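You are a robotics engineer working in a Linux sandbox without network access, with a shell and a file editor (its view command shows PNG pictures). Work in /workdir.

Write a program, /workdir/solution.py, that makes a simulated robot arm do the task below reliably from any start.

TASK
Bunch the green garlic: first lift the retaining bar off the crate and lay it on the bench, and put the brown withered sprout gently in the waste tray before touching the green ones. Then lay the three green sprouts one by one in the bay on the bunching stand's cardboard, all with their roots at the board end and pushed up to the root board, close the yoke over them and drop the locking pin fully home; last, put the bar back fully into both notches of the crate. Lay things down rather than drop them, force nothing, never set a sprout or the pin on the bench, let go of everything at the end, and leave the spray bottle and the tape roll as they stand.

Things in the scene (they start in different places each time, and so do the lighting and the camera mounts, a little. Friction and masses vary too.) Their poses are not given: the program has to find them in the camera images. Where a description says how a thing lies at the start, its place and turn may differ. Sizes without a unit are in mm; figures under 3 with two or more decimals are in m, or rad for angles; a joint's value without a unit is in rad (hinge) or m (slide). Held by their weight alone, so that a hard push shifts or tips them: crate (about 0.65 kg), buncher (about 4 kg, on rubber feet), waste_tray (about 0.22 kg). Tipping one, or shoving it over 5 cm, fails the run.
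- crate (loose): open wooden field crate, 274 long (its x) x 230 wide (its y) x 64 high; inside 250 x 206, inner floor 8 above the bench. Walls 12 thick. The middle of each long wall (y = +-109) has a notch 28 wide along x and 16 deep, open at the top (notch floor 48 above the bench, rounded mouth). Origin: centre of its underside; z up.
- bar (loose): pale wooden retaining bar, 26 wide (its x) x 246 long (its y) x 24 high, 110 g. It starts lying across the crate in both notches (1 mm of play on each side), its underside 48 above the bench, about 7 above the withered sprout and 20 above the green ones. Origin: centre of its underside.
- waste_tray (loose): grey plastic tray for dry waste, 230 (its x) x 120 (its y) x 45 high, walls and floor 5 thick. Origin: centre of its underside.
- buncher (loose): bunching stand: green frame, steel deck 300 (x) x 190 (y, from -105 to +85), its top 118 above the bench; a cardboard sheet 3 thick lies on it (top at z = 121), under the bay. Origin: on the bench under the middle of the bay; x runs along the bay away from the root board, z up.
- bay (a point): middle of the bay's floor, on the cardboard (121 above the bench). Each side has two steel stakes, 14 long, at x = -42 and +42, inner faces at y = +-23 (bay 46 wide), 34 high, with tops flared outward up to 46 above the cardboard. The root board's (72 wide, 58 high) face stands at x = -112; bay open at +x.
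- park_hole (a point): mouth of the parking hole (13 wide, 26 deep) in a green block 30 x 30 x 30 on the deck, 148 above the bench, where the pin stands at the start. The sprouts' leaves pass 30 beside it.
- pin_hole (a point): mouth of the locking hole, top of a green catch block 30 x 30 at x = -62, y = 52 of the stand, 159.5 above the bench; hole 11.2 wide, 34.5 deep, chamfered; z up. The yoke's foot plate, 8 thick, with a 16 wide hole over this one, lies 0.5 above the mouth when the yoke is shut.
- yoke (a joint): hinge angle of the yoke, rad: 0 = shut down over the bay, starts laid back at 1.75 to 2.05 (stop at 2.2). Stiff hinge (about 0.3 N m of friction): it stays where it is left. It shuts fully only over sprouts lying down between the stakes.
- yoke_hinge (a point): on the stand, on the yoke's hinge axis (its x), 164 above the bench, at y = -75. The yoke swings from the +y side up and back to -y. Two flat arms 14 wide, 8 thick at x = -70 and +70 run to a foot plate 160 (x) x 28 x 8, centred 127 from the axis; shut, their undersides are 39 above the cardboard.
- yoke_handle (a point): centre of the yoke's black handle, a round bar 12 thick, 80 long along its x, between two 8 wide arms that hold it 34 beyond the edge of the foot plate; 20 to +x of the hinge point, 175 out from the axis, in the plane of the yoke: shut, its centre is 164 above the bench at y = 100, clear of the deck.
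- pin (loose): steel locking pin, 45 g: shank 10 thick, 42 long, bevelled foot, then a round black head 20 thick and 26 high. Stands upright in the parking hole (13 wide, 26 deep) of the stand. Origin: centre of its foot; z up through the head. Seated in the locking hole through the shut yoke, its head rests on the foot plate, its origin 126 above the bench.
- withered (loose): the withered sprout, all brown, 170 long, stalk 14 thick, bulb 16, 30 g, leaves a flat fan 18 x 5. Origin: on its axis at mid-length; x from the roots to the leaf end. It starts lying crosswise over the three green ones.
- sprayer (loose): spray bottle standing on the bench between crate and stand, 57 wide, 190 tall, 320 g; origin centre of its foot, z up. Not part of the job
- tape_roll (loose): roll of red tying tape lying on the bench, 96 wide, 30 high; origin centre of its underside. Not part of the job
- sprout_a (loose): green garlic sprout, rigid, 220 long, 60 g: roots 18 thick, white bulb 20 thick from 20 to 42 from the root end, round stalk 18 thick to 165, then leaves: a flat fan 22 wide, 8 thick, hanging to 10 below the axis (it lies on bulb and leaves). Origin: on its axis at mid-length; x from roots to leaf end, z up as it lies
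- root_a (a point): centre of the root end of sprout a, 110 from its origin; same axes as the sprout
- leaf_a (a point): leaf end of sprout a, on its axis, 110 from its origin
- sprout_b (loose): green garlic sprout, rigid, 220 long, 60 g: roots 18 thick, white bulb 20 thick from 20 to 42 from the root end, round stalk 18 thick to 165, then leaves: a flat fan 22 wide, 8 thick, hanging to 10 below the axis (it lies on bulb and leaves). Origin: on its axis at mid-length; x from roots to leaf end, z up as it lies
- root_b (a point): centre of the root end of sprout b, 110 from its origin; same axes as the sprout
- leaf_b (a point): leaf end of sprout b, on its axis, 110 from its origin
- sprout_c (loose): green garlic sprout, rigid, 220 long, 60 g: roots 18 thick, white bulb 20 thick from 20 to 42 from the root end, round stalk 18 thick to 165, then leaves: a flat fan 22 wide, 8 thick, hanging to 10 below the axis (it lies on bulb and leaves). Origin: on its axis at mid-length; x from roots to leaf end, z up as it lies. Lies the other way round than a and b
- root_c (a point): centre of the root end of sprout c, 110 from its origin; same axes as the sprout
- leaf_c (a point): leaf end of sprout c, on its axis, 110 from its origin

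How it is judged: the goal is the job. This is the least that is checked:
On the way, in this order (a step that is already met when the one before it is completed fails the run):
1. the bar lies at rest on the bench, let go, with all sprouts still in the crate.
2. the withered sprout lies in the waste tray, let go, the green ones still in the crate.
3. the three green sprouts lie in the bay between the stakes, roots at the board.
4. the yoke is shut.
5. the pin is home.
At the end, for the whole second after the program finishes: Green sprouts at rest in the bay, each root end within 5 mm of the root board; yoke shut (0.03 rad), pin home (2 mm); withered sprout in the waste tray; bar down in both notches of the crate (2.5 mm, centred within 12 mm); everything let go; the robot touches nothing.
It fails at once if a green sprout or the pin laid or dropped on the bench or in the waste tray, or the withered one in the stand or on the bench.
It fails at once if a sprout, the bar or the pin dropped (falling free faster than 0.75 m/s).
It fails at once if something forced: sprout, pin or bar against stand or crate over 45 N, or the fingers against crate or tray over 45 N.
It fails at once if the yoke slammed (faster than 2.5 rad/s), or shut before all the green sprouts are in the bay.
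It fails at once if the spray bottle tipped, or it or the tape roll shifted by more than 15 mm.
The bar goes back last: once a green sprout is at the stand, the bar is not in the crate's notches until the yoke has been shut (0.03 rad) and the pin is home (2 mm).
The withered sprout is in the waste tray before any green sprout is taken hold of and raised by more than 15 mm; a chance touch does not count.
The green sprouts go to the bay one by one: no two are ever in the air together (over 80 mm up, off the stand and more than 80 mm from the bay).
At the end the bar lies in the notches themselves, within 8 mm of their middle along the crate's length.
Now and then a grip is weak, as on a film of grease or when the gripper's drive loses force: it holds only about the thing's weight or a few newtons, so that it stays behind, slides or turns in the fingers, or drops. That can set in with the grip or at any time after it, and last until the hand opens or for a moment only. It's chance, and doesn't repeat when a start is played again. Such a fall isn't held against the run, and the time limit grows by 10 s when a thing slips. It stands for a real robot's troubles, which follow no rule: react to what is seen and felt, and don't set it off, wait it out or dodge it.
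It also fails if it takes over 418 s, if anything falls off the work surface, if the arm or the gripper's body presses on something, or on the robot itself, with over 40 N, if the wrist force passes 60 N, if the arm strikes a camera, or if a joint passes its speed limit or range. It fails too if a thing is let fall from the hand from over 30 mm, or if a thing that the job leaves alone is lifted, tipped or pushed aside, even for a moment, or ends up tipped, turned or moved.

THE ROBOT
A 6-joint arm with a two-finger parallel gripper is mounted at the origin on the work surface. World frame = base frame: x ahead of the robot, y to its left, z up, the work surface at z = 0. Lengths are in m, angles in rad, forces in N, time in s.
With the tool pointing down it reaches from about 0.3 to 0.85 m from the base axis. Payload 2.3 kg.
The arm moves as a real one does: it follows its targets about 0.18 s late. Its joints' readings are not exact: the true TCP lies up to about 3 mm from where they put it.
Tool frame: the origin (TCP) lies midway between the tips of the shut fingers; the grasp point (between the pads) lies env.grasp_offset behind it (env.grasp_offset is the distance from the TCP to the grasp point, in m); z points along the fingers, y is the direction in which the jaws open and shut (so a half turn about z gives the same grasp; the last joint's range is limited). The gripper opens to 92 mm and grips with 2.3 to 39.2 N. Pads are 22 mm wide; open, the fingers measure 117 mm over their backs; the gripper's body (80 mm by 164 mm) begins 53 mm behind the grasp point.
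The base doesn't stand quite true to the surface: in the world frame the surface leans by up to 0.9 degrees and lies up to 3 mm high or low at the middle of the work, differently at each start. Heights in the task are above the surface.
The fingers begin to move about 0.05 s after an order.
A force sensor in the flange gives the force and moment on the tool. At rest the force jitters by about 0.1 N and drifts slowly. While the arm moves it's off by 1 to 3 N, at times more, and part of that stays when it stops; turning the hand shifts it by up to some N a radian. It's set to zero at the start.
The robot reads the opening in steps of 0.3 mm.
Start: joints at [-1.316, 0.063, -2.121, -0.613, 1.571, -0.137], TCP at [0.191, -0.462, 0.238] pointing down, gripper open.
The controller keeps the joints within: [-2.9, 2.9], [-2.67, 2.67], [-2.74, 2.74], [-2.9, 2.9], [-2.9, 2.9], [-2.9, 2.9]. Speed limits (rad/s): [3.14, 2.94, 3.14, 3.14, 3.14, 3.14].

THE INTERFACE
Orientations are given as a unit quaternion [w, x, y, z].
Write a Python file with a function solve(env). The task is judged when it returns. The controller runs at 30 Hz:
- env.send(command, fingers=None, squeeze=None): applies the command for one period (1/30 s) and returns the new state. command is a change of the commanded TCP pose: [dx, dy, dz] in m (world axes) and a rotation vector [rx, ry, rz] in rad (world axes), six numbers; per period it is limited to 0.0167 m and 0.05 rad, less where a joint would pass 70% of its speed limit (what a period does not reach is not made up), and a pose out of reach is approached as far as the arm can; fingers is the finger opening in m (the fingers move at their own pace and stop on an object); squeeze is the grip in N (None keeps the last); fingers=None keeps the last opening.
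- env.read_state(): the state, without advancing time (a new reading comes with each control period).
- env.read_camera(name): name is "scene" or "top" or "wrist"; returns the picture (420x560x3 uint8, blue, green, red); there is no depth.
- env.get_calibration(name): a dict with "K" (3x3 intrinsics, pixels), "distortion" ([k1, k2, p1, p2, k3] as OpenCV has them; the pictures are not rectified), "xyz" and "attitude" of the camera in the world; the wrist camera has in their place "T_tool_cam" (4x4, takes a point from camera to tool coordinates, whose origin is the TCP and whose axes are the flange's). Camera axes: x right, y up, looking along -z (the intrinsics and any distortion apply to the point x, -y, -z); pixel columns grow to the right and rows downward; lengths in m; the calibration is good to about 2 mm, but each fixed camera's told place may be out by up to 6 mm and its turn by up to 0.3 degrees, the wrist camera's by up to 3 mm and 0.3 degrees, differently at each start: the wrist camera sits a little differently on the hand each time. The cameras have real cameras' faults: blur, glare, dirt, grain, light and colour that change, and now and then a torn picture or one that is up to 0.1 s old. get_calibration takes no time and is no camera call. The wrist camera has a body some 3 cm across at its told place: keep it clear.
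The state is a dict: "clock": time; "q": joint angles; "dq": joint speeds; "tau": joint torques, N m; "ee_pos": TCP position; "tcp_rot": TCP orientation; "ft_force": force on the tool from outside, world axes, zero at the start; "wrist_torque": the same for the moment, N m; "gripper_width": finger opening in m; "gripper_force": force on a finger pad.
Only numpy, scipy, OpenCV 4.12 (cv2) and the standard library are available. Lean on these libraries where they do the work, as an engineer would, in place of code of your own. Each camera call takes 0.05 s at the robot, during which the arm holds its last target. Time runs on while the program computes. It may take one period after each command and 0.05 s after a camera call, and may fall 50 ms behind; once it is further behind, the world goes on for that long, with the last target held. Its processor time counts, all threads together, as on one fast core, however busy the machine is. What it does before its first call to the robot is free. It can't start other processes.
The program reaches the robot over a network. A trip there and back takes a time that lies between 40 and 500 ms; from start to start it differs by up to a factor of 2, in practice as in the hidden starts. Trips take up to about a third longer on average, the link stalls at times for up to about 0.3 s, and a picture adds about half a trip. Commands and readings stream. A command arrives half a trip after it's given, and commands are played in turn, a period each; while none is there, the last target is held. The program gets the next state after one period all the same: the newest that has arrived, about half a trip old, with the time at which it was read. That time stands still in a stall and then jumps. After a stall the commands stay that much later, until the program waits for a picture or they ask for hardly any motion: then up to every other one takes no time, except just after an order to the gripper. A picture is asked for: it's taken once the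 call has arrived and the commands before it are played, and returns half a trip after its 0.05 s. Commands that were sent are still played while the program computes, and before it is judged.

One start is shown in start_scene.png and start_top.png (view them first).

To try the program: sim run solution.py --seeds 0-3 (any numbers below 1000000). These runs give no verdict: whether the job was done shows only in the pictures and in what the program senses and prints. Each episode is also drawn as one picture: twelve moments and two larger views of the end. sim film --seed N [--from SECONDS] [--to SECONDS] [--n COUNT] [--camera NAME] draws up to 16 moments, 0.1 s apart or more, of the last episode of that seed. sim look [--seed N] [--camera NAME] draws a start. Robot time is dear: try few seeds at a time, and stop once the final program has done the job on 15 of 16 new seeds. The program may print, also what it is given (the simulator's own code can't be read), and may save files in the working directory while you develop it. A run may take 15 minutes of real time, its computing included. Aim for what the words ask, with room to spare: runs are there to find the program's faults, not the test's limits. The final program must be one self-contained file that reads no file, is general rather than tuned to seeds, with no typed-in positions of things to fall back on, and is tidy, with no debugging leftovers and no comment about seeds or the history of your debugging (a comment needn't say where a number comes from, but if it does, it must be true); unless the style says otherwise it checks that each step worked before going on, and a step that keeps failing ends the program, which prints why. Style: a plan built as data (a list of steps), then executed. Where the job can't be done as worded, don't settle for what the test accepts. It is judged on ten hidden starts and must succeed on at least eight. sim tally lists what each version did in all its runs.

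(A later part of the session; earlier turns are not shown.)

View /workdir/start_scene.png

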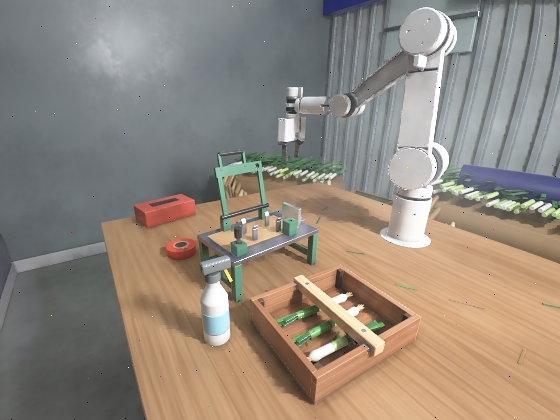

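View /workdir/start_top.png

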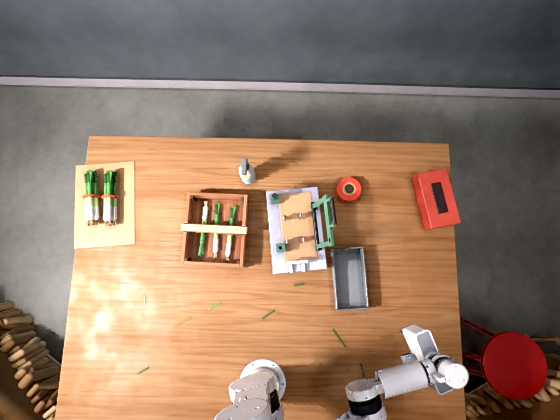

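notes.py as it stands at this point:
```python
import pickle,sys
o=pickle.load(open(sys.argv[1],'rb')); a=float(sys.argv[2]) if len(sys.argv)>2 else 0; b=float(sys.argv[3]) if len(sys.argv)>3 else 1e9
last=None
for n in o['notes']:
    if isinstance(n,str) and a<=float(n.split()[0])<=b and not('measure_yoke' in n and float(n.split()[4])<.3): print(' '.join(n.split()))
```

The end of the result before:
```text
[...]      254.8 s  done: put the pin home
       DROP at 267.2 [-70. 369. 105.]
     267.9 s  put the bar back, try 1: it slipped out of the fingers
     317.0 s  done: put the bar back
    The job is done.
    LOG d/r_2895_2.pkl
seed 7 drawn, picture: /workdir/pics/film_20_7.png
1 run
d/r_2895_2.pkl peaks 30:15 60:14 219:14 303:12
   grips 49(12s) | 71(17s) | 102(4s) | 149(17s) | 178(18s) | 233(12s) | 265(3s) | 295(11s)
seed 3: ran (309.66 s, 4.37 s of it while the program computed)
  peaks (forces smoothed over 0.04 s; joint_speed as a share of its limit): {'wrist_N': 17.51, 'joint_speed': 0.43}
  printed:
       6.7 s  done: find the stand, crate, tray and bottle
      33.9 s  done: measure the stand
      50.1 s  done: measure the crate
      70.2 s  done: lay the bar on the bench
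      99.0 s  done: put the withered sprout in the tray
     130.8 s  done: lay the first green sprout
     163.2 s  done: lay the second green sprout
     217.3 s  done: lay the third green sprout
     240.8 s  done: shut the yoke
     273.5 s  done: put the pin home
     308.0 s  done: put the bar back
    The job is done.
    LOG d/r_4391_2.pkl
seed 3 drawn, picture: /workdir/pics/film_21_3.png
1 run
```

```bash
cd /workdir; cat src/d_robot.py src/e_job.py | head -420; sim tally
```

```bash
cd /workdir; cat src/f_steps.py; awk 'length>110' solution.py; python3 notes.py d/r_4391_2.pkl 165 320 | grep -E "feel|close"
```

```text

# ---------------------------------------------------------------- the arm

RATE = 30
DOWN = turn("x", np.pi)         # the tool pointing down, its x along the parent frame's x
HALF_TURN = turn("z", np.pi)
WIDE_OPEN = 92 * MM
WRIST_OFFSET = 0.069            # the tool lies this far beside the plane of the arm
WRIST_HEIGHT = 0.22             # from the TCP back to the link that carries the wrist
FOREARM_LENGTH = 0.211          # of that link
SHOULDER_HEIGHT = 0.276
WRIST_RANGE = 2.87              # of the last joint
BUMP = 25.0                     # a force (N) that no free move should meet


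def base_angle(T):
    x, y = apply(T, (0, 0, -WRIST_HEIGHT))[:2]
    return np.arctan2(y, x) - np.arcsin(WRIST_OFFSET / max(np.hypot(x, y), 0.1))


def wrist_angle(T):
    """The last joint's angle for a tool pose that points roughly down."""
    return -Rotation.from_matrix((turn("z", -base_angle(T)) @ T @ DOWN)[:3, :3]).as_euler("YXZ")[2]


def reachable(T, spare=0.0):
    """Whether the arm can take a pose without being stretched out, folded up or at a stop."""
    x, y, z = apply(T, (0, 0, -WRIST_HEIGHT))
    stretch = np.hypot(np.hypot(x, y) - FOREARM_LENGTH, z - SHOULDER_HEIGHT)
    return abs(wrist_angle(T)) < WRIST_RANGE - spare and np.hypot(x, y) > 0.30 and 0.16 < stretch < 0.65


def within_reach(T):
    """The pose itself or the nearest on its way out from the base, or in to it, that is in reach."""
    outward = unit(T[:3, 3] * (1, 1, 0))
    options = (pose(d * outward) @ T @ flip
               for d in sorted(np.arange(-0.15, 0.16, 0.03), key=abs) for flip in (np.eye(4), HALF_TURN))
    return next(filter(reachable, options), T)


def lifted(T, mm):
    return shift(z=mm) @ T


def backed(T, height):
    """A tool pose drawn back along the fingers, up to a world height."""
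    return T @ pose(min(0.0, (height - T[2, 3]) / T[2, 2]) * UP)


class Line:
    """The straight way between two tool poses, turning the way the wrist's range allows."""

    def __init__(self, start, goal):
        ends = []
        for T in (start, goal):
            yaw = base_angle(T) - wrist_angle(T)
            tilt = Rotation.from_matrix((turn("z", -yaw) @ T @ DOWN)[:3, :3]).as_rotvec()
            ends.append(np.r_[T[:3, 3], yaw, tilt])
        self.start, self.change = ends[0], ends[1] - ends[0]
        self.length, self.angle = np.linalg.norm(self.change[:3]), np.linalg.norm(self.change[3:])

    def at(self, share):
        v = self.start + share * self.change
        return pose(v[:3], v[3] * UP) @ pose(rotvec=v[4:]) @ DOWN


def timing(duration):
    """Progress from 0 to 1, a value a period, with a soft start and stop."""
    ramp = np.hanning(int(min(0.55, 0.15 + duration) * RATE) + 2)[1:-1]
    progress = np.cumsum(np.convolve(np.ones(int(duration * RATE) + 1), ramp))
    return progress / progress[-1]


class Robot:
    def __init__(self, env):
        self.env = env
        self.cameras = {name: Camera(env.get_calibration(name)) for name in ("top", "wrist")}
        self.state = env.read_state()
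        self.history = [self.state]
        self.target = self.pose
        self.squeeze = 0.0
        self.held_width = None      # the opening at which the fingers hold a thing, if they do

    @property
    def pose(self):
        return quat_pose(self.state["ee_pos"], self.state["tcp_rot"])

    @property
    def width(self):
        return self.state["gripper_width"]

    @property
    def force(self):
        return self.recent("ft_force", 3).mean(0)

    @property
    def firm(self):
        """Whether the fingers press about as hard as they were told to."""
        return self.recent("gripper_force", 4).min() > 0.7 * self.squeeze

    @property
    def behind(self):
        return self.target[:3, 3] - self.state["ee_pos"]

    def recent(self, key, count):
        return np.array([state[key] for state in self.history[-count:]])

    def step(self, target=None, **gripper):
        """One control period."""
        target = self.target if target is None else target
        spin = Rotation.from_matrix(target[:3, :3] @ self.target[:3, :3].T).as_rotvec()
        self.state = self.env.send(np.r_[target[:3, 3] - self.target[:3, 3], spin], **gripper)
        self.target = target
        if self.state["clock"] > self.history[-1]["clock"]:
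            self.history = self.history[-30:] + [self.state]
        if self.held_width is not None and self.width < self.held_width / 2:
            self.held_width = None
            raise Failed("it slipped out of the fingers")

    def wait(self, seconds):
        for _ in range(round(seconds * RATE)):
            self.step()

    def follow(self, targets):
        """Send poses, one a period; back off if the hand runs into something."""
        calm = self.force
        for target in targets:
            self.step(target)
            if np.linalg.norm(self.force - calm) > BUMP:
                before = self.history[-min(6, len(self.history))]
                back = Line(self.target, quat_pose(before["ee_pos"], before["tcp_rot"]))
                for share in timing(max(back.length / 0.15, back.angle)):
                    self.step(back.at(share))
                raise Failed("the hand ran into something")

    def move(self, goal, speed=0.25):
        line = Line(self.target, goal)
        if line.length > 0.01 * MM or line.angle > 1e-4:
            self.follow(map(line.at, timing(max(line.length / speed, line.angle / 1.1))))

    def settle(self, patience=2.5):
        """Wait until the arm stands at its target; returns whether it got there."""
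        for _ in range(round(patience * RATE)):
            self.step()
            still = np.ptp(self.recent("q", 5), axis=0).max() < 0.001
            if still and np.linalg.norm(self.behind) < 0.4 * MM:
                return True
        return False

    def go(self, goal, speed=0.25):
        """Move and come to rest; if the arm is held back, stop pushing."""
        self.move(goal, speed)
        if not self.settle() and np.linalg.norm(self.behind) > MM:
            self.move(self.pose, 0.05)
            raise Failed("the hand is held back")

    def feel(self, direction, distance, limit=3.5, lead=1.3):
        """Creep up to `distance` mm along a direction until the force against it passes `limit`;
        returns whether it did. The arm is stiff and its news come late, so the target is never
        more than `lead` mm ahead of where the arm was last seen."""
        start, calm = self.target, self.recent("ft_force", 6).mean(0)
        gone, moved_at = 0.0, self.state["clock"]
        while True:
            behind, idle = self.behind @ direction / MM, self.state["clock"] - moved_at
            if gone < distance and behind < lead:
                gone, moved_at = min(gone + lead / 9, distance), self.state["clock"]
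            elif gone >= distance and behind < 0.2 and idle > 0.3:
                return False
            if (calm - self.force) @ direction > limit or idle > 1.5:
                self.step(pose(-max(behind, 0) * MM * direction) @ self.target)
                self.wait(0.4)
                return True
            self.step(pose(gone * MM * direction) @ start)

    def fingers(self, opening):
        """Move the fingers to an opening, and wait for them."""
        self.held_width = None
        self.step(fingers=opening, squeeze=10.0)
        for _ in range(round(1.5 * RATE)):
            self.step()
            if abs(self.width - opening) < MM:
                break

    def close(self, width, squeeze):
        """Take hold of something `width` mm thick."""
        self.squeeze = squeeze
        self.step(fingers=0.0, squeeze=squeeze)
        for _ in range(2 * RATE):
            self.step()
            if self.firm or self.width < width * MM / 2:
                break
        if abs(self.width / MM - width) > 4:
            raise Failed(f"the fingers closed to {self.width / MM:.0f} mm, not {width} mm")
        self.held_width = self.width

    def look(self, name="wrist", shots=1):
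        """A view, with the arm at rest."""
        picture = np.median([self.env.read_camera(name) for _ in range(shots)], axis=0)
        self.step()
        if name == "wrist":
            return View(self.cameras[name], picture, self.pose, self.width)
        return View(self.cameras[name], picture)


def box_skin(x, y, z, spacing=11):
    """Points (m) on the faces of a box given in mm."""
    axes = [np.linspace(a, b, int(np.ceil((b - a) / spacing)) + 1) for a, b in (x, y, z)]
    points = np.array(list(itertools.product(*axes)))
    return points[np.isin(points[:, 0], x) | np.isin(points[:, 1], y) | np.isin(points[:, 2], z)] * MM


HAND = np.vstack([box_skin((-40, 40), (-82, 82), (-172, -64.5)),      # body
                  box_skin((40, 86), (-18, 18), (-185, -130)),        # camera
                  box_skin((-35, 35), (-35, 35), (-285, -172))])      # wrist
FOREARM = box_skin((-255, 0), (-45, 45), (-42, 42), spacing=15)       # from the wrist to the base


def arm_points(T, opening):
    """World points on the hand and on the link that carries it."""
    fingers = [box_skin(*np.round(np.array(box).T / MM, 3)) for box in finger_shape(opening).boxes]
    return np.vstack([apply(T, np.vstack([HAND, *fingers])),
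                      apply(pose(apply(T, (0, 0, -WRIST_HEIGHT)), base_angle(T) * UP), FOREARM)])


def clearance(points, things, enough=30 * MM):
    """The least distance from the points to the things, counted up to `enough`."""
    least = enough
    for thing in things:
        inside = apply(np.linalg.inv(thing.pose), points)
        corners = np.reshape(thing.shape.boxes, (-1, 3))
        near = ((inside > corners.min(0) - enough) & (inside < corners.max(0) + enough)).all(1)
        if near.any():
            least = min(least, thing.shape.distance(inside[near]).min())
    return least

# ---------------------------------------------------------------- the job's state and skills

ALL_ROUND = np.arange(-np.pi, np.pi, 0.05)
HALF_ROUND = np.arange(-np.pi / 2, np.pi / 2, 0.05)
WORKSPACE = shift(x=550)            # the middle of what the arm can reach ahead of it
QUARTER = turn("z", np.pi / 2)
FLAT = (5, 5, 0, 0, 0, 0.02)        # freedom of a thing that can only have slid
TRAVEL_HEIGHTS = (0.12, 0.17, 0.235, 0.30, 0.39)
SPARE = 0.05                        # rad of the wrist's range that a choice of grip leaves unused
FINGERTIP_SLACK = 7                 # mm: fingertips that would be lower stop on the bench first
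HOVER = 50                          # mm above a thing's place, from where the way is straight down


def require(condition, complaint):
    if not condition:
        raise Failed(complaint)


@dataclass(frozen=True)
class Grip:
    """A way to take a rod."""
    rod: Rod
    along: float    # mm from its centre of weight
    lean: float     # of the hand, round the rod
    pitch: float    # of the hand, along the rod
    flip: float     # 0 or a half turn of the hand

    @property
    def cost(self):
        return abs(self.along) / 30 + 2 * abs(self.lean) + 5 * abs(self.pitch)

    @property
    def taking(self):
        """The tool pose in the rod's frame."""
        return turn("x", self.lean) @ self.holding

    @property
    def holding(self):
        """The same without the lean: a round rod is laid down alike however it was taken."""
        return (shift(self.rod.balance + self.along) @ turn("y", self.pitch)
                @ shift(z=-self.rod.depth) @ turn("z", self.flip) @ DOWN)


def same_line(a, b):
    """Whether two rods are found in the same place."""
    ends = [local(a.pose, b.at(x)[:3, 3]) for x in (-50, 50)]
    return max(np.linalg.norm(end[1:]) for end in ends) < 9


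class Job:
    """The robot, and what is known about the things."""

    def __init__(self, env):
        self.robot = Robot(env)
        self.stand = self.yoke = self.crate = self.tray = self.bottle = None
        self.yoke_angle = 1.9
        self.seated_bar = None  # where it lies at the start
        self.bar = None         # where it lies, while it is out of the crate
        self.lock = None        # the locking hole, once the yoke is shut
        self.waiting = []       # the green sprouts last seen in the crate
        self.bay = []           # the green sprouts laid so far
        self.held = None        # (shape, pose in the tool frame)
        self.astray = None      # a world point near which the present step's thing was lost
        self.taken_from = None  # the pose at which the present step's thing was last taken
        self.placed = None      # the pose at which the present step's thing was let go

    @property
    def obstacles(self):
        return [t for t in (self.stand, self.yoke, self.crate, self.tray, self.bottle, self.bar) if t]

    def hinge(self, angle):
        return self.stand.at(*HINGE) @ turn("x", angle)

    def room(self, T, opening, ignore=()):
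        """The hand's clearance from the things; negative if it is in one, or in the bench."""
        points = arm_points(T, opening)
        if local(self.crate.pose, points)[:, 2].min() < -FINGERTIP_SLACK:
            return -1.0
        return clearance(points, [t for t in self.obstacles if t not in ignore])

    def room_down_to(self, T, opening, ignore=()):
        """The hand's least clearance on its way down to a pose."""
        hover = lifted(T, HOVER)
        way = [T, lifted(T, HOVER / 2), *(backed(hover, hover[2, 3] + h) for h in np.arange(0, 0.22, 0.03))]
        return min(self.room(P, opening, ignore) for P in way)

    def route(self, start, goal, opening):
        """The lowest clear way up, across and down to a pose, or None."""
        load = self.held and apply(self.held[1], box_skin(*np.array(self.held[0].boxes[0]).T / MM))

        def clear(a, b, gap, across):
            line = Line(a, b)
            for share in np.linspace(0, 1, int(max(line.length / 0.02, line.angle / 0.15)) + 2):
                T = line.at(share)
                if self.room(T, opening) < gap:
                    return False
                if across and self.held and clearance(apply(T, load), self.obstacles) < 20 * MM:
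                    return False
            return True

        at_ends = min(self.room(T, opening) for T in (start, goal)) - 2 * MM
        lowest = max(min(start[2, 3], TRAVEL_HEIGHTS[-1]), goal[2, 3])
        heights = (lowest, *(h for h in TRAVEL_HEIGHTS if h > lowest))
        for gap, height in itertools.product((min(12 * MM, at_ends), min(0, at_ends)), heights):
            up, over = backed(start, height), backed(goal, height)
            ways = [[up, over]]
            if self.held and height == TRAVEL_HEIGHTS[2]:       # round the front, not over the yoke
                ways.append([up, self.before_stand(up), self.before_stand(over), over])
            for way in ways:
                if (all(map(reachable, way[1:])) and clear(over, goal, gap, False)
                        and all(clear(a, b, gap, True) for a, b in zip(way, way[1:]))):
                    return way + [goal]
        return None

    def before_stand(self, T):
        """A pose drawn toward the robot until it is in front of the stand."""
        return pose((min(0, max(self.stand.pose[0, 3] - 0.21, 0.33) - T[0, 3]), 0, 0)) @ T

    def travel(self, goal, opening=None, rest=True):
        """Go to a pose by a clear way, setting the fingers' opening on the way."""
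        robot = self.robot
        way = self.route(robot.target, goal, max(robot.width, opening or 0))
        require(way and reachable(goal), "there is no clear way for the hand")
        robot.move(way[0])
        if opening is not None:
            robot.step(fingers=opening, squeeze=10.0)
        for T in way[1:]:
            robot.move(T)
        if rest:
            robot.go(goal)
        if opening is not None:
            robot.fingers(opening)

    def view_from(self, T):
        self.travel(within_reach(T), WIDE_OPEN)
        return self.robot.look()

    def touch(self, T, reserve=5):
        """Press the shut fingertips on a level surface expected at `T`: how much higher it is (mm)."""
        T = min((T, T @ HALF_TURN), key=lambda P: abs(wrist_angle(P)))
        self.travel(lifted(T, 30), 0.0, rest=False)
        self.robot.go(lifted(T, reserve), 0.05)
        touched = self.robot.feel(-UP, 2 * reserve, lead=0.9)
        higher = (self.robot.pose[2, 3] - T[2, 3]) / MM
        self.robot.move(lifted(T, 30), 0.1)
        require(touched, "the fingertips felt nothing where a surface should be")
        return higher

    def grips(self, rod, thing):
        """The ways to take a rod that leave the hand room, best first."""
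        opening = (rod.width + 14) * MM
        leans = (0,) if rod is BAR else (0, 0.17, -0.17, 0.35, -0.35, 0.55, -0.55)
        alongs = [x for x in (0, 15, -15, 30, -30, 45, -45, 58, -58) if abs(x) < 0.55 * rod.bands[-1]]
        neighbours = [t for t in self.bay + self.waiting if not same_line(t, thing)]
        options = itertools.product(alongs, leans, (0, 0.3, -0.3), (0, np.pi))
        for grip in sorted((Grip(rod, *option) for option in options), key=lambda grip: grip.cost):
            T = thing.pose @ grip.taking
            if (reachable(T, SPARE) and self.room(T, opening, [thing]) > MM
                    and clearance(arm_points(T, opening), neighbours) > -3 * MM
                    and self.room_down_to(T, opening, [thing]) > MM):
                yield grip

    def pick(self, thing, grip):
        """Take a rod and lift it clear."""
        robot, rod, T = self.robot, grip.rod, thing.pose @ grip.taking
        self.travel(lifted(T, HOVER), (rod.width + 14) * MM, rest=False)
        if self.astray is None:
            robot.go(T, 0.06)
        else:
            robot.go(lifted(T, 16), 0.06)
            robot.feel(-UP, 16.5, lead=1.8)
        self.taken_from, self.astray, self.placed = thing.pose, T[:3, 3], None
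        self.waiting = [t for t in self.waiting if not same_line(t, thing)]
        if rod is BAR:
            self.bar = None
        robot.close(rod.width, rod.squeeze)
        require(robot.firm, "the grip is weak")
        self.held = rod.shape, np.linalg.inv(grip.holding)
        robot.move(lifted(T, HOVER), 0.1)
        may_go_back = rod is BAR or self.crate.contains(T[:3, 3])
        require(robot.firm or not may_go_back, "the grip has gone weak")

    def check_hold(self, rod):
        """See that the rod still lies across the fingers; a small turn is undone by laying it down."""
        view = self.robot.look()
versions 1-3: 5 runs
version 4, run.py: 1 runs, on seeds 0; peak wrist force 0 N, highest fall 0 mm, largest shift of a thing to be left alone 0 mm
version 5, run.py: 1 runs, on seeds 0; peak wrist force 63 N, highest fall 0 mm, largest shift of a thing to be left alone 0 mm
version 6, run2.py: 1 runs, on seeds 0; peak wrist force 25 N, highest fall 0 mm, largest shift of a thing to be left alone 0 mm
version 7, run2.py: 1 runs, on seeds 0; peak wrist force 25 N, highest fall 0 mm, largest shift of a thing to be left alone 0 mm
version 8, run.py: 3 runs, on seeds 1-3; peak wrist force 33 N, highest fall 0 mm, largest shift of a thing to be left alone 0 mm
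version 9, run.py: 3 runs, on seeds 2-3,18; peak wrist force 15 N, highest fall 0 mm, largest shift of a thing to be left alone 0 mm
version 10, run2.py: 1 runs, on seeds 4; peak wrist force 16 N, highest fall 176 mm, largest shift of a thing to be left alone 0 mm
version 11, run2.py: 1 runs, on seeds 5; peak wrist force 16 N, highest fall 108 mm, largest shift of a thing to be left alone 0 mm
version 12, run2.py: 1 runs, on seeds 6; peak wrist force 20 N, highest fall 94 mm, largest shift of a thing to be left alone 0 mm
version 13, run2.py: 1 runs, on seeds 7; peak wrist force 1 N, highest fall 0 mm, largest shift of a thing to be left alone 0 mm
version 14, run2.py: 1 runs, on seeds 7; peak wrist force 14 N, highest fall 42 mm, largest shift of a thing to be left alone 0 mm
version 15, run.py: 1 runs, on seeds 3; peak wrist force 18 N, highest fall 1 mm, largest shift of a thing to be left alone 0 mm
The program as it stands hasn't run.
```

```text

# ---------------------------------------------------------------- the steps

def survey(job):
    """Find the large things roughly, from the overhead camera and from the hand held high."""
    robot = job.robot
    top = robot.look("top", shots=3)
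    robot.move(backed(robot.target, 0.42))
    robot.move(WORKSPACE @ shift(z=530) @ DOWN, 0.3)
    robot.wait(1.5)
    robot.target = robot.pose
    views = [top, robot.look()]
    for view in views:
        view.balance()
    found = []
    for shape, yaws in ((STAND, ALL_ROUND), (BARRED_CRATE, HALF_ROUND), (TRAY, HALF_ROUND)):
        (_, thing), = search(views, shape, WORKSPACE, (0.24, 0.5), yaws, 4 * MM, found)
        found.append(thing)
    job.stand, job.crate, job.tray = found
    between = pose((job.stand.pose[:3, 3] + job.crate.pose[:3, 3]) / 2)
    job.bottle = find_bottle(views, between, (0.3, 0.15), found)
    job.yoke = Thing(YOKE, job.hinge(job.yoke_angle))


def close_in(thing, view, freedom, others=()):
    """Correct a rough pose by a search of the neighbourhood, then by a fit."""
    (_, near), = search([view], thing.shape, thing.pose, (0.03, 0.03), np.arange(-0.1, 0.11, 0.02), 2 * MM)
    thing.pose = near.pose
    return fit(thing, [view], freedom, others)


def measure_yoke(job, views, angles):
    """The yoke's angle, from the best of several first guesses."""
    tries = []
    for angle in angles:
        yoke = Thing(YOKE, job.hinge(angle))
        tries.append((fit(yoke, views, (0, 0, 0, 0.08, 0, 0), reaches=(8, 4, 2)), yoke))
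    agree, job.yoke = max(tries, key=lambda entry: entry[0])
    require(agree > 0.3, "the yoke cannot be made out")
    hinged = np.linalg.inv(job.hinge(0)) @ job.yoke.pose
    job.yoke_angle = np.arctan2(hinged[2, 1], hinged[1, 1])


def measure_stand(job):
    """The tray, the stand and its yoke; looking with the hand turned also calibrates its camera."""
    stand = job.stand
    over_tray = job.view_from(job.tray.at(0, -25, 395) @ DOWN)
    views = [job.view_from(stand.at(0, 10, 395) @ turn("z", -np.pi / 2) @ DOWN)]
    close_in(stand, views[0], FLAT)
    views += [job.view_from(stand.at(x, 30, 275) @ turn("z", yaw) @ DOWN)
              for x, yaw in ((-50, 0), (20, 0), (20, np.pi / 2))]
    agree = fit(stand, views, (5, 5, 3, 0.003, 0.003, 0.02), reaches=(8, 6, 4, 2.5, 2), calibrate=True)
    require(agree > 0.5, "the stand cannot be made out")
    measure_yoke(job, [over_tray, *views[:3]], np.arange(1.7, 2.21, 0.05))
    job.tray.pose = on_bench(job, job.tray.pose)
    require(close_in(job.tray, over_tray, FLAT, [stand, job.yoke]) > 0.35
            and colour_match(job.tray, [over_tray]) > 0.2, "the tray cannot be made out")
    stand.pose = lifted(stand.pose, job.touch(stand.at(0, 15, CARDBOARD) @ DOWN, reserve=6))
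    job.yoke.pose = job.hinge(job.yoke_angle)
    job.tray.pose = on_bench(job, job.tray.pose)


def on_bench(job, T):
    """A pose laid flat on the plane on which the stand rests."""
    relative = np.linalg.inv(job.stand.pose) @ T
    return job.stand.pose @ pose(relative[:3, 3] * (1, 1, 0), yaw_of(relative) * UP)


def measure_crate(job):
    crate = job.crate
    crate.pose = on_bench(job, crate.pose)
    views = [job.view_from(crate.at(-20, 0, 255) @ DOWN)]
    close_in(crate, views[0], FLAT)
    views.append(job.view_from(crate.at(0, 0, 220) @ QUARTER @ DOWN))
    require(fit(crate, views, (3, 3, 4, 0.002, 0.002, 0.02)) > 0.4, "the crate cannot be made out")
    job.seated_bar = job.look_at(BAR, notches(job), view=views[1])
    top = job.seated_bar.at(z=BAR.height) @ DOWN
    higher = job.touch(top, reserve=6)
    crate.shape, crate.pose = CRATE, lifted(crate.pose, higher)
    job.seated_bar.pose = lifted(job.seated_bar.pose, higher)


def notches(job):
    """The pose of the bar when it is seated."""
    return job.crate.at(z=NOTCH_FLOOR + BAR.height) @ QUARTER


def first(options, complaint):
    for option in options:
        return option
    raise Failed(complaint)


def take(job, rod, thing):
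    """Pick up a rod whose ends may go either way."""
    options = list(itertools.islice(job.grips(rod, thing), 2))
    require(options, f"there is no room to take the {rod.name}")
    job.pick(thing, min(options, key=lambda g: g.cost + 0.1 * abs(wrist_angle(thing.pose @ g.taking))))


def easier_way_round(job, place):
    return min((place, place @ HALF_TURN), key=lambda P: abs(wrist_angle(job.tool_for(P))))


def clear_bar(job):
    bar = job.seated_bar if job.astray is None else job.look_for(BAR)
    ends = [bar.at(x)[:3, 3] for x in (-123, 123)]
    if all(local(job.crate.pose, end)[2] < BAR.height + 6 and not job.crate.contains(end) for end in ends):
        job.placed = bar.pose
        return
    take(job, BAR, bar)
    spots = [easier_way_round(job, job.crate.at(x, y, BAR.height) @ QUARTER)
             for x, y in itertools.product((-205, 205), (20, 70, 120, -30))]
    skin = box_skin((-123, 123), (-13, 13), (-12, 12))
    spot = first((P for P in spots if np.hypot(*P[:2, 3]) > 0.35 and reachable(job.tool_for(P))
                  and clearance(apply(P, skin), job.obstacles) > 25 * MM),
                 "there is no free spot for the bar")
    job.travel(lifted(job.tool_for(spot), HOVER))
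    job.check_hold(BAR)
    job.lower(BAR, spot)
    job.release(gap=14)


def bar_is_on_bench(job):
    x, y, z = local(job.crate.pose, job.placed[:3, 3])
    require(z < BAR.height + 12, "the bar is not down on the bench")
    yaw = yaw_of(np.linalg.inv(job.crate.pose) @ job.placed)
    job.bar = job.look_at(BAR, job.crate.at(x, y, BAR.height) @ turn("z", yaw), least=1.0)


def discard_withered(job):
    if job.astray is None:
        on_greens = job.crate.at(z=CRATE_FLOOR + 19 + WITHERED.width / 2) @ QUARTER
        crosswise = np.arange(-0.6, 0.61, 0.04)
        view = job.view_over(on_greens)
        job.see_greens(view)
        thing = job.look_at(WITHERED, on_greens, (0.04, 0.06), np.r_[crosswise, crosswise + np.pi], view)
    else:
        thing = job.look_for(WITHERED, job.waiting)
    ends = [thing.at(x)[:3, 3] for x in (-80, 80)]
    if all(job.tray.contains(end) and local(job.tray.pose, end)[2] < 25 for end in ends):
        return
    take(job, WITHERED, thing)
    places = [easier_way_round(job, job.tray.at(x, y, TRAY_FLOOR + WITHERED.height) @ turn("x", lean))
              for x, y, lean in itertools.product((0, -12), (0, -12, 12, -22, 22), (0, 0.14, -0.14, 0.28))]

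    def merit(place):
        T = job.tool_for(place)
        gap = job.room_down_to(T, 24 * MM, [job.tray])
        return min(gap, 20 * MM) + min(job.room(T, 24 * MM), 7 * MM) - 2 * MM * abs(place[2, 1])

    place = max(places, key=merit)
    job.travel(lifted(job.tool_for(place), HOVER))
    job.check_hold(WITHERED)
    job.lower(WITHERED, place)
    job.release()


def withered_is_in_tray(job):
    inside = job.tray.at(z=TRAY_FLOOR + WITHERED.height)
    view = job.view_over(inside)
    yaws = np.arange(-0.6, 0.61, 0.04)
    thing = job.look_at(WITHERED, inside, (0.03, 0.045), np.r_[yaws, yaws + np.pi], view, least=0.4)

    on_it, all_over = (np.median(blueness(view.flatten(place, half, 2 * MM)[0]))
                       for place, half in ((thing.pose, (0.06, 0.004)), (inside, (0.09, 0.04))))
    require(on_it < all_over - 0.12,
            "the withered sprout is not in the tray")


def bay_grips(job, sprout, place):
    """The grips that can bring a sprout to `place`, the fingers coming down between the stakes."""
    for grip in itertools.islice(job.grips(GREEN, sprout), 8):
        here, there = sprout.pose @ grip.taking, place @ grip.holding
        if reachable(there, SPARE) and abs(grip.along) <= 15 and not grip.pitch:
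            yield grip.cost + 0.1 * (abs(wrist_angle(here)) + abs(wrist_angle(there))), sprout, grip


def shift_in_crate(job, sprout, place):
    """Lay a sprout in the crate so that it can be taken afresh, by a grip that brings it to `place`.
    The last joint has too little range to turn a sprout end for end from every position."""
    take(job, GREEN, sprout)
    skin = box_skin((-110, 110), (-11, 11), (0, 1))
    angles = sorted(np.arange(-0.6, 0.61, 0.05), key=abs)
    spots = (job.crate.at(0, y, CRATE_FLOOR + GREEN.height) @ turn("z", angle + end)
             for angle in angles for y in (0, 30, -30, 60, -60) for end in (0, np.pi))

    def serves(spot):
        return (reachable(job.tool_for(spot), SPARE) and job.room(job.tool_for(spot), 34 * MM) > MM
                and clearance(apply(spot, skin), [job.crate, *job.waiting]) > 8 * MM
                and any(reachable(place @ grip, 2 * SPARE) and reachable(spot @ grip, 3 * SPARE)
                        for grip in (DOWN, HALF_TURN @ DOWN)))

    spot = first(filter(serves, spots), "the sprout cannot be turned round")
    job.travel(lifted(job.tool_for(spot), HOVER), rest=False)
    job.lower(GREEN, spot)
    job.release(gap=14)
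    sprout = job.look_at(GREEN, spot)
    job.astray = None
    return sprout


def lies_in_slot(job, sprout, side, height):
    root, stalk = (local(job.stand.pose, sprout.at(x)[:3, 3]) for x in (-90, 45))
    return root[0] < min(stalk[0], -60) and all(
        abs(p[1] - side) < 6.5 and abs(p[2] - CARDBOARD - height) < 6 for p in (root, stalk))


def push_to_board(job, sprout):
    """Push a sprout that lies in the bay up to the root board, with the back of a finger."""
    tip = local(job.stand.pose, sprout.at(110)[:3, 3])[0]
    T = job.stand.at(tip + 18, 0, CARDBOARD + 4) @ QUARTER @ DOWN
    job.travel(lifted(T, HOVER), 0.0, rest=False)
    job.robot.go(lifted(T, 20), 0.06)
    job.robot.feel(-UP, 20, lead=2)
    job.robot.feel(-job.stand.pose[:3, 0], tip - BOARD_X - 220 + 14)
    job.robot.move(pose(3 * MM * job.stand.pose[:3, 0]) @ job.robot.target, 0.02)
    job.robot.move(lifted(job.robot.target, HOVER), 0.1)


def lay_green(job, side, height, lean):
    """Lay a sprout `side` mm from the bay's middle, its axis `height` mm above the cardboard.
    The hand leans away from the yoke, which also lifts a fingertip over the sprout beside it."""
    robot = job.robot
    place = job.stand.at(BOARD_X + 110, side, CARDBOARD + height) @ turn("x", -lean)
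    if job.astray is None:
        job.see_greens(job.view_from(job.crate.at(-15, 0, 205) @ DOWN))
        if not job.waiting:
            job.astray = job.crate.pose[:3, 3]
    sprouts = job.waiting if job.astray is None else [job.look_for(GREEN, job.bay + job.waiting)]
    if lies_in_slot(job, sprouts[0], side, height):
        push_to_board(job, sprouts[0])
        return
    choices = [option for sprout in sprouts for option in bay_grips(job, sprout, place)]
    if not choices:
        choices = list(bay_grips(job, shift_in_crate(job, sprouts[0], place), place))
    require(choices, "no grip brings the sprout into the bay")
    _, sprout, grip = min(choices, key=lambda option: option[0])
    job.pick(sprout, grip)

    short = place @ shift(x=6)
    job.travel(lifted(job.tool_for(short), HOVER + 5))
    job.check_hold(GREEN)
    require(job.lower(GREEN, short) < 8, "the sprout does not go down between the stakes")
    robot.go(lifted(robot.target, 1), 0.01)
    toward_board = -job.stand.pose[:3, 0]
    robot.feel(toward_board, 11)
    robot.move(lifted(pose(-0.3 * MM * toward_board) @ robot.target, -0.5))
    job.release(gap=4)


def green_is_in_bay(job, side, height, lean):
    view = job.view_from(job.stand.at(-25, 15, 280) @ DOWN)
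    sprout = Thing(GREEN.shape, job.stand.at(BOARD_X + 110, side, CARDBOARD + height))
    agree = refine(sprout, GREEN, [view], [job.stand])
    require(agree > 0.4 and colour_match(sprout, [view]) > 0.25 and lies_in_slot(job, sprout, side, height),
            "the sprout is not in its place between the stakes")
    require(local(job.stand.pose, sprout.at(-110)[:3, 3])[0] < BOARD_X + 3.5, "the root is not at the board")
    job.bay.append(sprout)


def shut_yoke(job):
    """Draw the handle forward between loose fingers, then press it down with the fingertips."""
    robot = job.robot

    def at_handle(angle, above):
        handle = local(job.stand.pose, apply(job.hinge(angle), np.array(HANDLE) * MM))
        return job.stand.at(*handle) @ shift(z=above) @ DOWN

    def swing(goal, above):
        start = job.yoke_angle
        robot.follow(at_handle(start + share * (goal - start), above)
                     for share in timing(abs(goal - start) / 0.45))
        robot.settle()
        job.yoke_angle, job.yoke.pose = goal, job.hinge(goal)

    if job.yoke_angle > 0.85:
        job.travel(at_handle(job.yoke_angle, 35), 50 * MM, rest=False)
        robot.go(at_handle(job.yoke_angle, -11), 0.06)
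        robot.fingers(17 * MM)
        swing(0.7, -11)
        robot.fingers(34 * MM)
        robot.move(at_handle(job.yoke_angle, 30), 0.1)
    job.travel(at_handle(job.yoke_angle, 30), 0.0, rest=False)
    if job.yoke_angle > 0.1:
        robot.go(at_handle(job.yoke_angle, 10), 0.05)
        swing(0.07, 6)
    else:
        robot.go(at_handle(0.1, 6), 0.05)
    robot.feel(-UP, 22, limit=5.0)
    job.yoke_angle = (local(job.stand.pose, robot.pose[:3, 3])[2] - HINGE[2] - 6) / HANDLE[1]
    job.yoke.pose = job.hinge(job.yoke_angle)
    robot.move(lifted(robot.target, 30), 0.1)


def yoke_is_shut(job):
    felt = job.yoke_angle
    view = job.view_from(job.stand.at(-10, 30, 290) @ DOWN)
    measure_yoke(job, [view], np.arange(0, 1.0, 0.08))
    require(abs(felt) < 0.015 and job.yoke_angle < 0.05, "the yoke is not down on its block")
    job.yoke_angle, job.yoke.pose = 0.0, job.hinge(0.0)


def standing_pin(job, view, hole, heights):
    """The pin, if it stands in a hole with its foot near one of the heights."""
    tries = []
    for height in heights:
        pin = Thing(PIN, job.stand.at(*hole[:2], height))
        freedom = (0.7, 0.7, 3 * (len(heights) > 1), 0.02, 0.02, 0)
        agree = fit(pin, [view], freedom, [job.stand, job.yoke], reaches=(8, 5, 3, 2))
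        rim = apply(pin.pose, Shape().circle((0, 0, PIN_LENGTH), 8).rows[None, :, :3])
        tries.append((agree * (greenness(view.sample(view.project(rim))).mean() < 0.25), pin))
    agree, pin = max(tries, key=lambda entry: entry[0])
    return pin if agree > 0.35 else None


def pin_in_lock(job):
    view = job.view_from(job.stand.at(PIN_HOLE[0] - 10, PIN_HOLE[1], 245) @ DOWN)
    return view, standing_pin(job, view, PIN_HOLE, np.arange(PIN_HOME, PIN_HOLE[2] + 10, 7))


def lock_yoke(job):
    robot, stand = job.robot, job.stand
    view, pin = pin_in_lock(job)
    if job.lock is None or pin is None:
        lock = Thing(LOCK, stand.at(*PIN_HOLE))
        require(fit(lock, [view], (2, 2, 0, 0, 0, 0)) > 0.4, "the locking hole cannot be made out")
        job.lock = lock
        view = job.view_from(stand.at(PARK_HOLE[0] - 15, PARK_HOLE[1], 222) @ DOWN)
        pin = standing_pin(job, view, PARK_HOLE, [PIN_PARKED])
        require(pin, "the pin stands in neither hole")
    elif local(stand.pose, pin.pose[:3, 3])[2] < PIN_HOME + 4:
        return

    grip = stand.at(*local(stand.pose, pin.at(z=PIN_LENGTH - 20)[:3, 3])) @ DOWN
    job.travel(lifted(grip, 35), 36 * MM, rest=False)
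    robot.go(grip, 0.05)
    robot.close(19, 25)
    job.held = PIN, np.linalg.inv(grip) @ pin.pose
    view = robot.look()
    require(robot.firm, "the grip is weak")
    pin = Thing(PIN, stand.at(*local(stand.pose, pin.pose[:3, 3])))
    fit(pin, [view], (1, 1.5, 0, 0.001, 0.02, 0), [stand, job.yoke], reaches=(8, 5, 3, 2))
    job.held = PIN, np.linalg.inv(view.carrier) @ pin.pose

    def over_hole(x, y, z):
        return job.tool_for(job.lock.at(x, y, z))

    robot.move(lifted(grip, PIN_HOLE[2] + 24 - local(stand.pose, pin.pose[:3, 3])[2]), 0.1)
    robot.move(over_hole(0, 0, 24), 0.2)
    rings = [(r * np.cos(a), r * np.sin(a)) for r in (1.3, 2.5) for a in np.arange(6) * np.pi / 3]
    for x, y in [(0, 0), *rings]:
        robot.go(over_hole(x, y, 3), 0.04)
        if not robot.feel(-UP, 10, limit=6.0):
            break
        robot.move(over_hole(x, y, 3), 0.03)
    else:
        raise Failed("the pin does not enter the hole")
    robot.feel(-UP, PIN_HOLE[2] - 7 - PIN_HOME - 1, limit=8.0, lead=2.2)
    job.release(gap=12)


def pin_is_home(job):
    _, pin = pin_in_lock(job)
    require(pin and local(job.stand.pose, pin.pose[:3, 3])[2] < PIN_HOME + 8, "the pin is not down in its hole")
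    higher = job.touch(job.stand.at(*PIN_HOLE[:2], PIN_HOME + PIN_LENGTH) @ DOWN, reserve=4)
    require(abs(higher) < 1.5, "the pin is not home")


def replace_bar(job):
    view = job.view_from(job.crate.at(0, 0, 220) @ QUARTER @ DOWN)
    require(close_in(job.crate, view, FLAT) > 0.3, "the crate cannot be made out")
    job.bar = job.look_at(BAR, job.bar.pose) if job.astray is None else job.look_for(BAR)
    take(job, BAR, job.bar)
    seat = easier_way_round(job, notches(job))
    job.travel(lifted(job.tool_for(seat), HOVER))
    job.check_hold(BAR)
    for across in (0, 2.5, -2.5, 5, -5):
        if job.lower(BAR, seat @ shift(y=across), limit=8.0) < 5:
            break
        job.robot.move(lifted(job.tool_for(seat @ shift(y=across)), 19), 0.05)
    job.release(gap=14)


def bar_is_seated(job):
    view = job.view_from(job.crate.at(0, 0, 220) @ QUARTER @ DOWN)
    fit(job.crate, [view], FLAT)
    bar = job.look_at(BAR, notches(job), view=view)
    ends = np.array([local(notches(job), bar.at(x)[:3, 3]) for x in (-109, 109)])
    require(np.abs(ends[:, 1]).max() < 3, "the bar is not in both notches")
    require(abs(ends[:, 0].mean()) < 7, "the bar is not centred")
    higher = job.touch(notches(job) @ shift(z=BAR.height) @ DOWN, reserve=4)
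    require(higher < 1.0, "the bar is not fully down")
    job.robot.go(lifted(job.robot.target, HOVER), 0.1)


# ---------------------------------------------------------------- the plan

@dataclass(frozen=True)
class Step:
    name: str
    action: Callable
    check: Callable = None      # None: the action checks its own result
    arguments: dict = field(default_factory=dict)
    tries: int = 5


PLAN = [
    Step("find the stand, crate, tray and bottle", survey),
    Step("measure the stand", measure_stand, tries=2),
    Step("measure the crate", measure_crate, tries=2),
    Step("lay the bar on the bench", clear_bar, bar_is_on_bench),
    Step("put the withered sprout in the tray", discard_withered, withered_is_in_tray),
    Step("lay the first green sprout", lay_green, green_is_in_bay, dict(side=-12.5, height=10, lean=0.14)),
    Step("lay the second green sprout", lay_green, green_is_in_bay, dict(side=12.5, height=10, lean=0.2)),
    Step("lay the third green sprout", lay_green, green_is_in_bay, dict(side=0, height=24, lean=0.0)),
    Step("shut the yoke", shut_yoke, yoke_is_shut),
    Step("put the pin home", lock_yoke, pin_is_home),
    Step("put the bar back", replace_bar, bar_is_seated),
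]


def run(job, step):
    """Do a step until its check passes; raises Failed when its tries are used up."""
    job.astray = job.taken_from = job.placed = None
    for attempt in range(1, step.tries + 1):
        try:
            step.action(job, **step.arguments)
            if step.check:
                step.check(job, **step.arguments)
            return
        except Failed as failure:
            print(f"{job.robot.state['clock']:6.1f} s  {step.name}, try {attempt}: {failure}")
            job.recover()
            if attempt == step.tries:
                raise


def solve(env):
    job = Job(env)
    for step in PLAN:
        try:
            run(job, step)
        except Failed as failure:
            print(f"Stopped: could not {step.name}: {failure}")
            return
        print(f"{job.robot.state['clock']:6.1f} s  done: {step.name}")
    print("The job is done.")
    require(pin and local(job.stand.pose, pin.pose[:3, 3])[2] < PIN_HOME + 8, "the pin is not down in its hole")
172.2 close 17.5 q6 0.12 est 0.12
183.9 feel lower True went 13.3 of 17.0 stand [-60.2 428.3 12.4] crate [-5.9 60.7 13. ]
195.3 close 17.5 q6 0.36 est 0.36
208.1 feel lower True went 13.3 of 17.0 stand [ -2.2 -0.5 140. ] crate [ 8.7 -371.7 140.6]
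213.0 feel lay_green True went 6.7 of 11.0 stand [-10. -0. 142.3] crate [ 1. -370.5 142.9]
237.2 feel shut_yoke True went 13.4 of 22.0 stand [ 20.3 99.5 169.2] crate [ 41.2 -274.5 169.7]
249.9 close 18.3 q6 -0.18 est -0.18
258.0 feel lock_yoke False went 10.3 of 10.0 stand [-62. 50.9 200.6] crate [ -45.5 -314.6 201.3]
263.3 feel lock_yoke False went 25.5 of 25.5 stand [-62.1 50.8 175.1] crate [ -45.6 -314.6 175.8]
272.7 feel touch True went 4.8 of 8.0 stand [-61.5 51.9 193.5] crate [ -44.9 -313.7 194.2]
276.8 fit close_in crate 0.67 [573.3 208.2 -1.1 0.2 -0.4 1.1] d [ 0.3 2. -0. 0. 0. 0.1]
284.1 close 25.9 q6 -1.20 est -1.20
295.4 feel lower True went 16.9 of 23.0 stand [-47.2 368.8 54.8] crate [ 0.8 0.2 55.4]
305.5 feel touch True went 4.4 of 8.0 stand [-46.9 368.9 71.4] crate [ 0.5 0.1 72. ]
```

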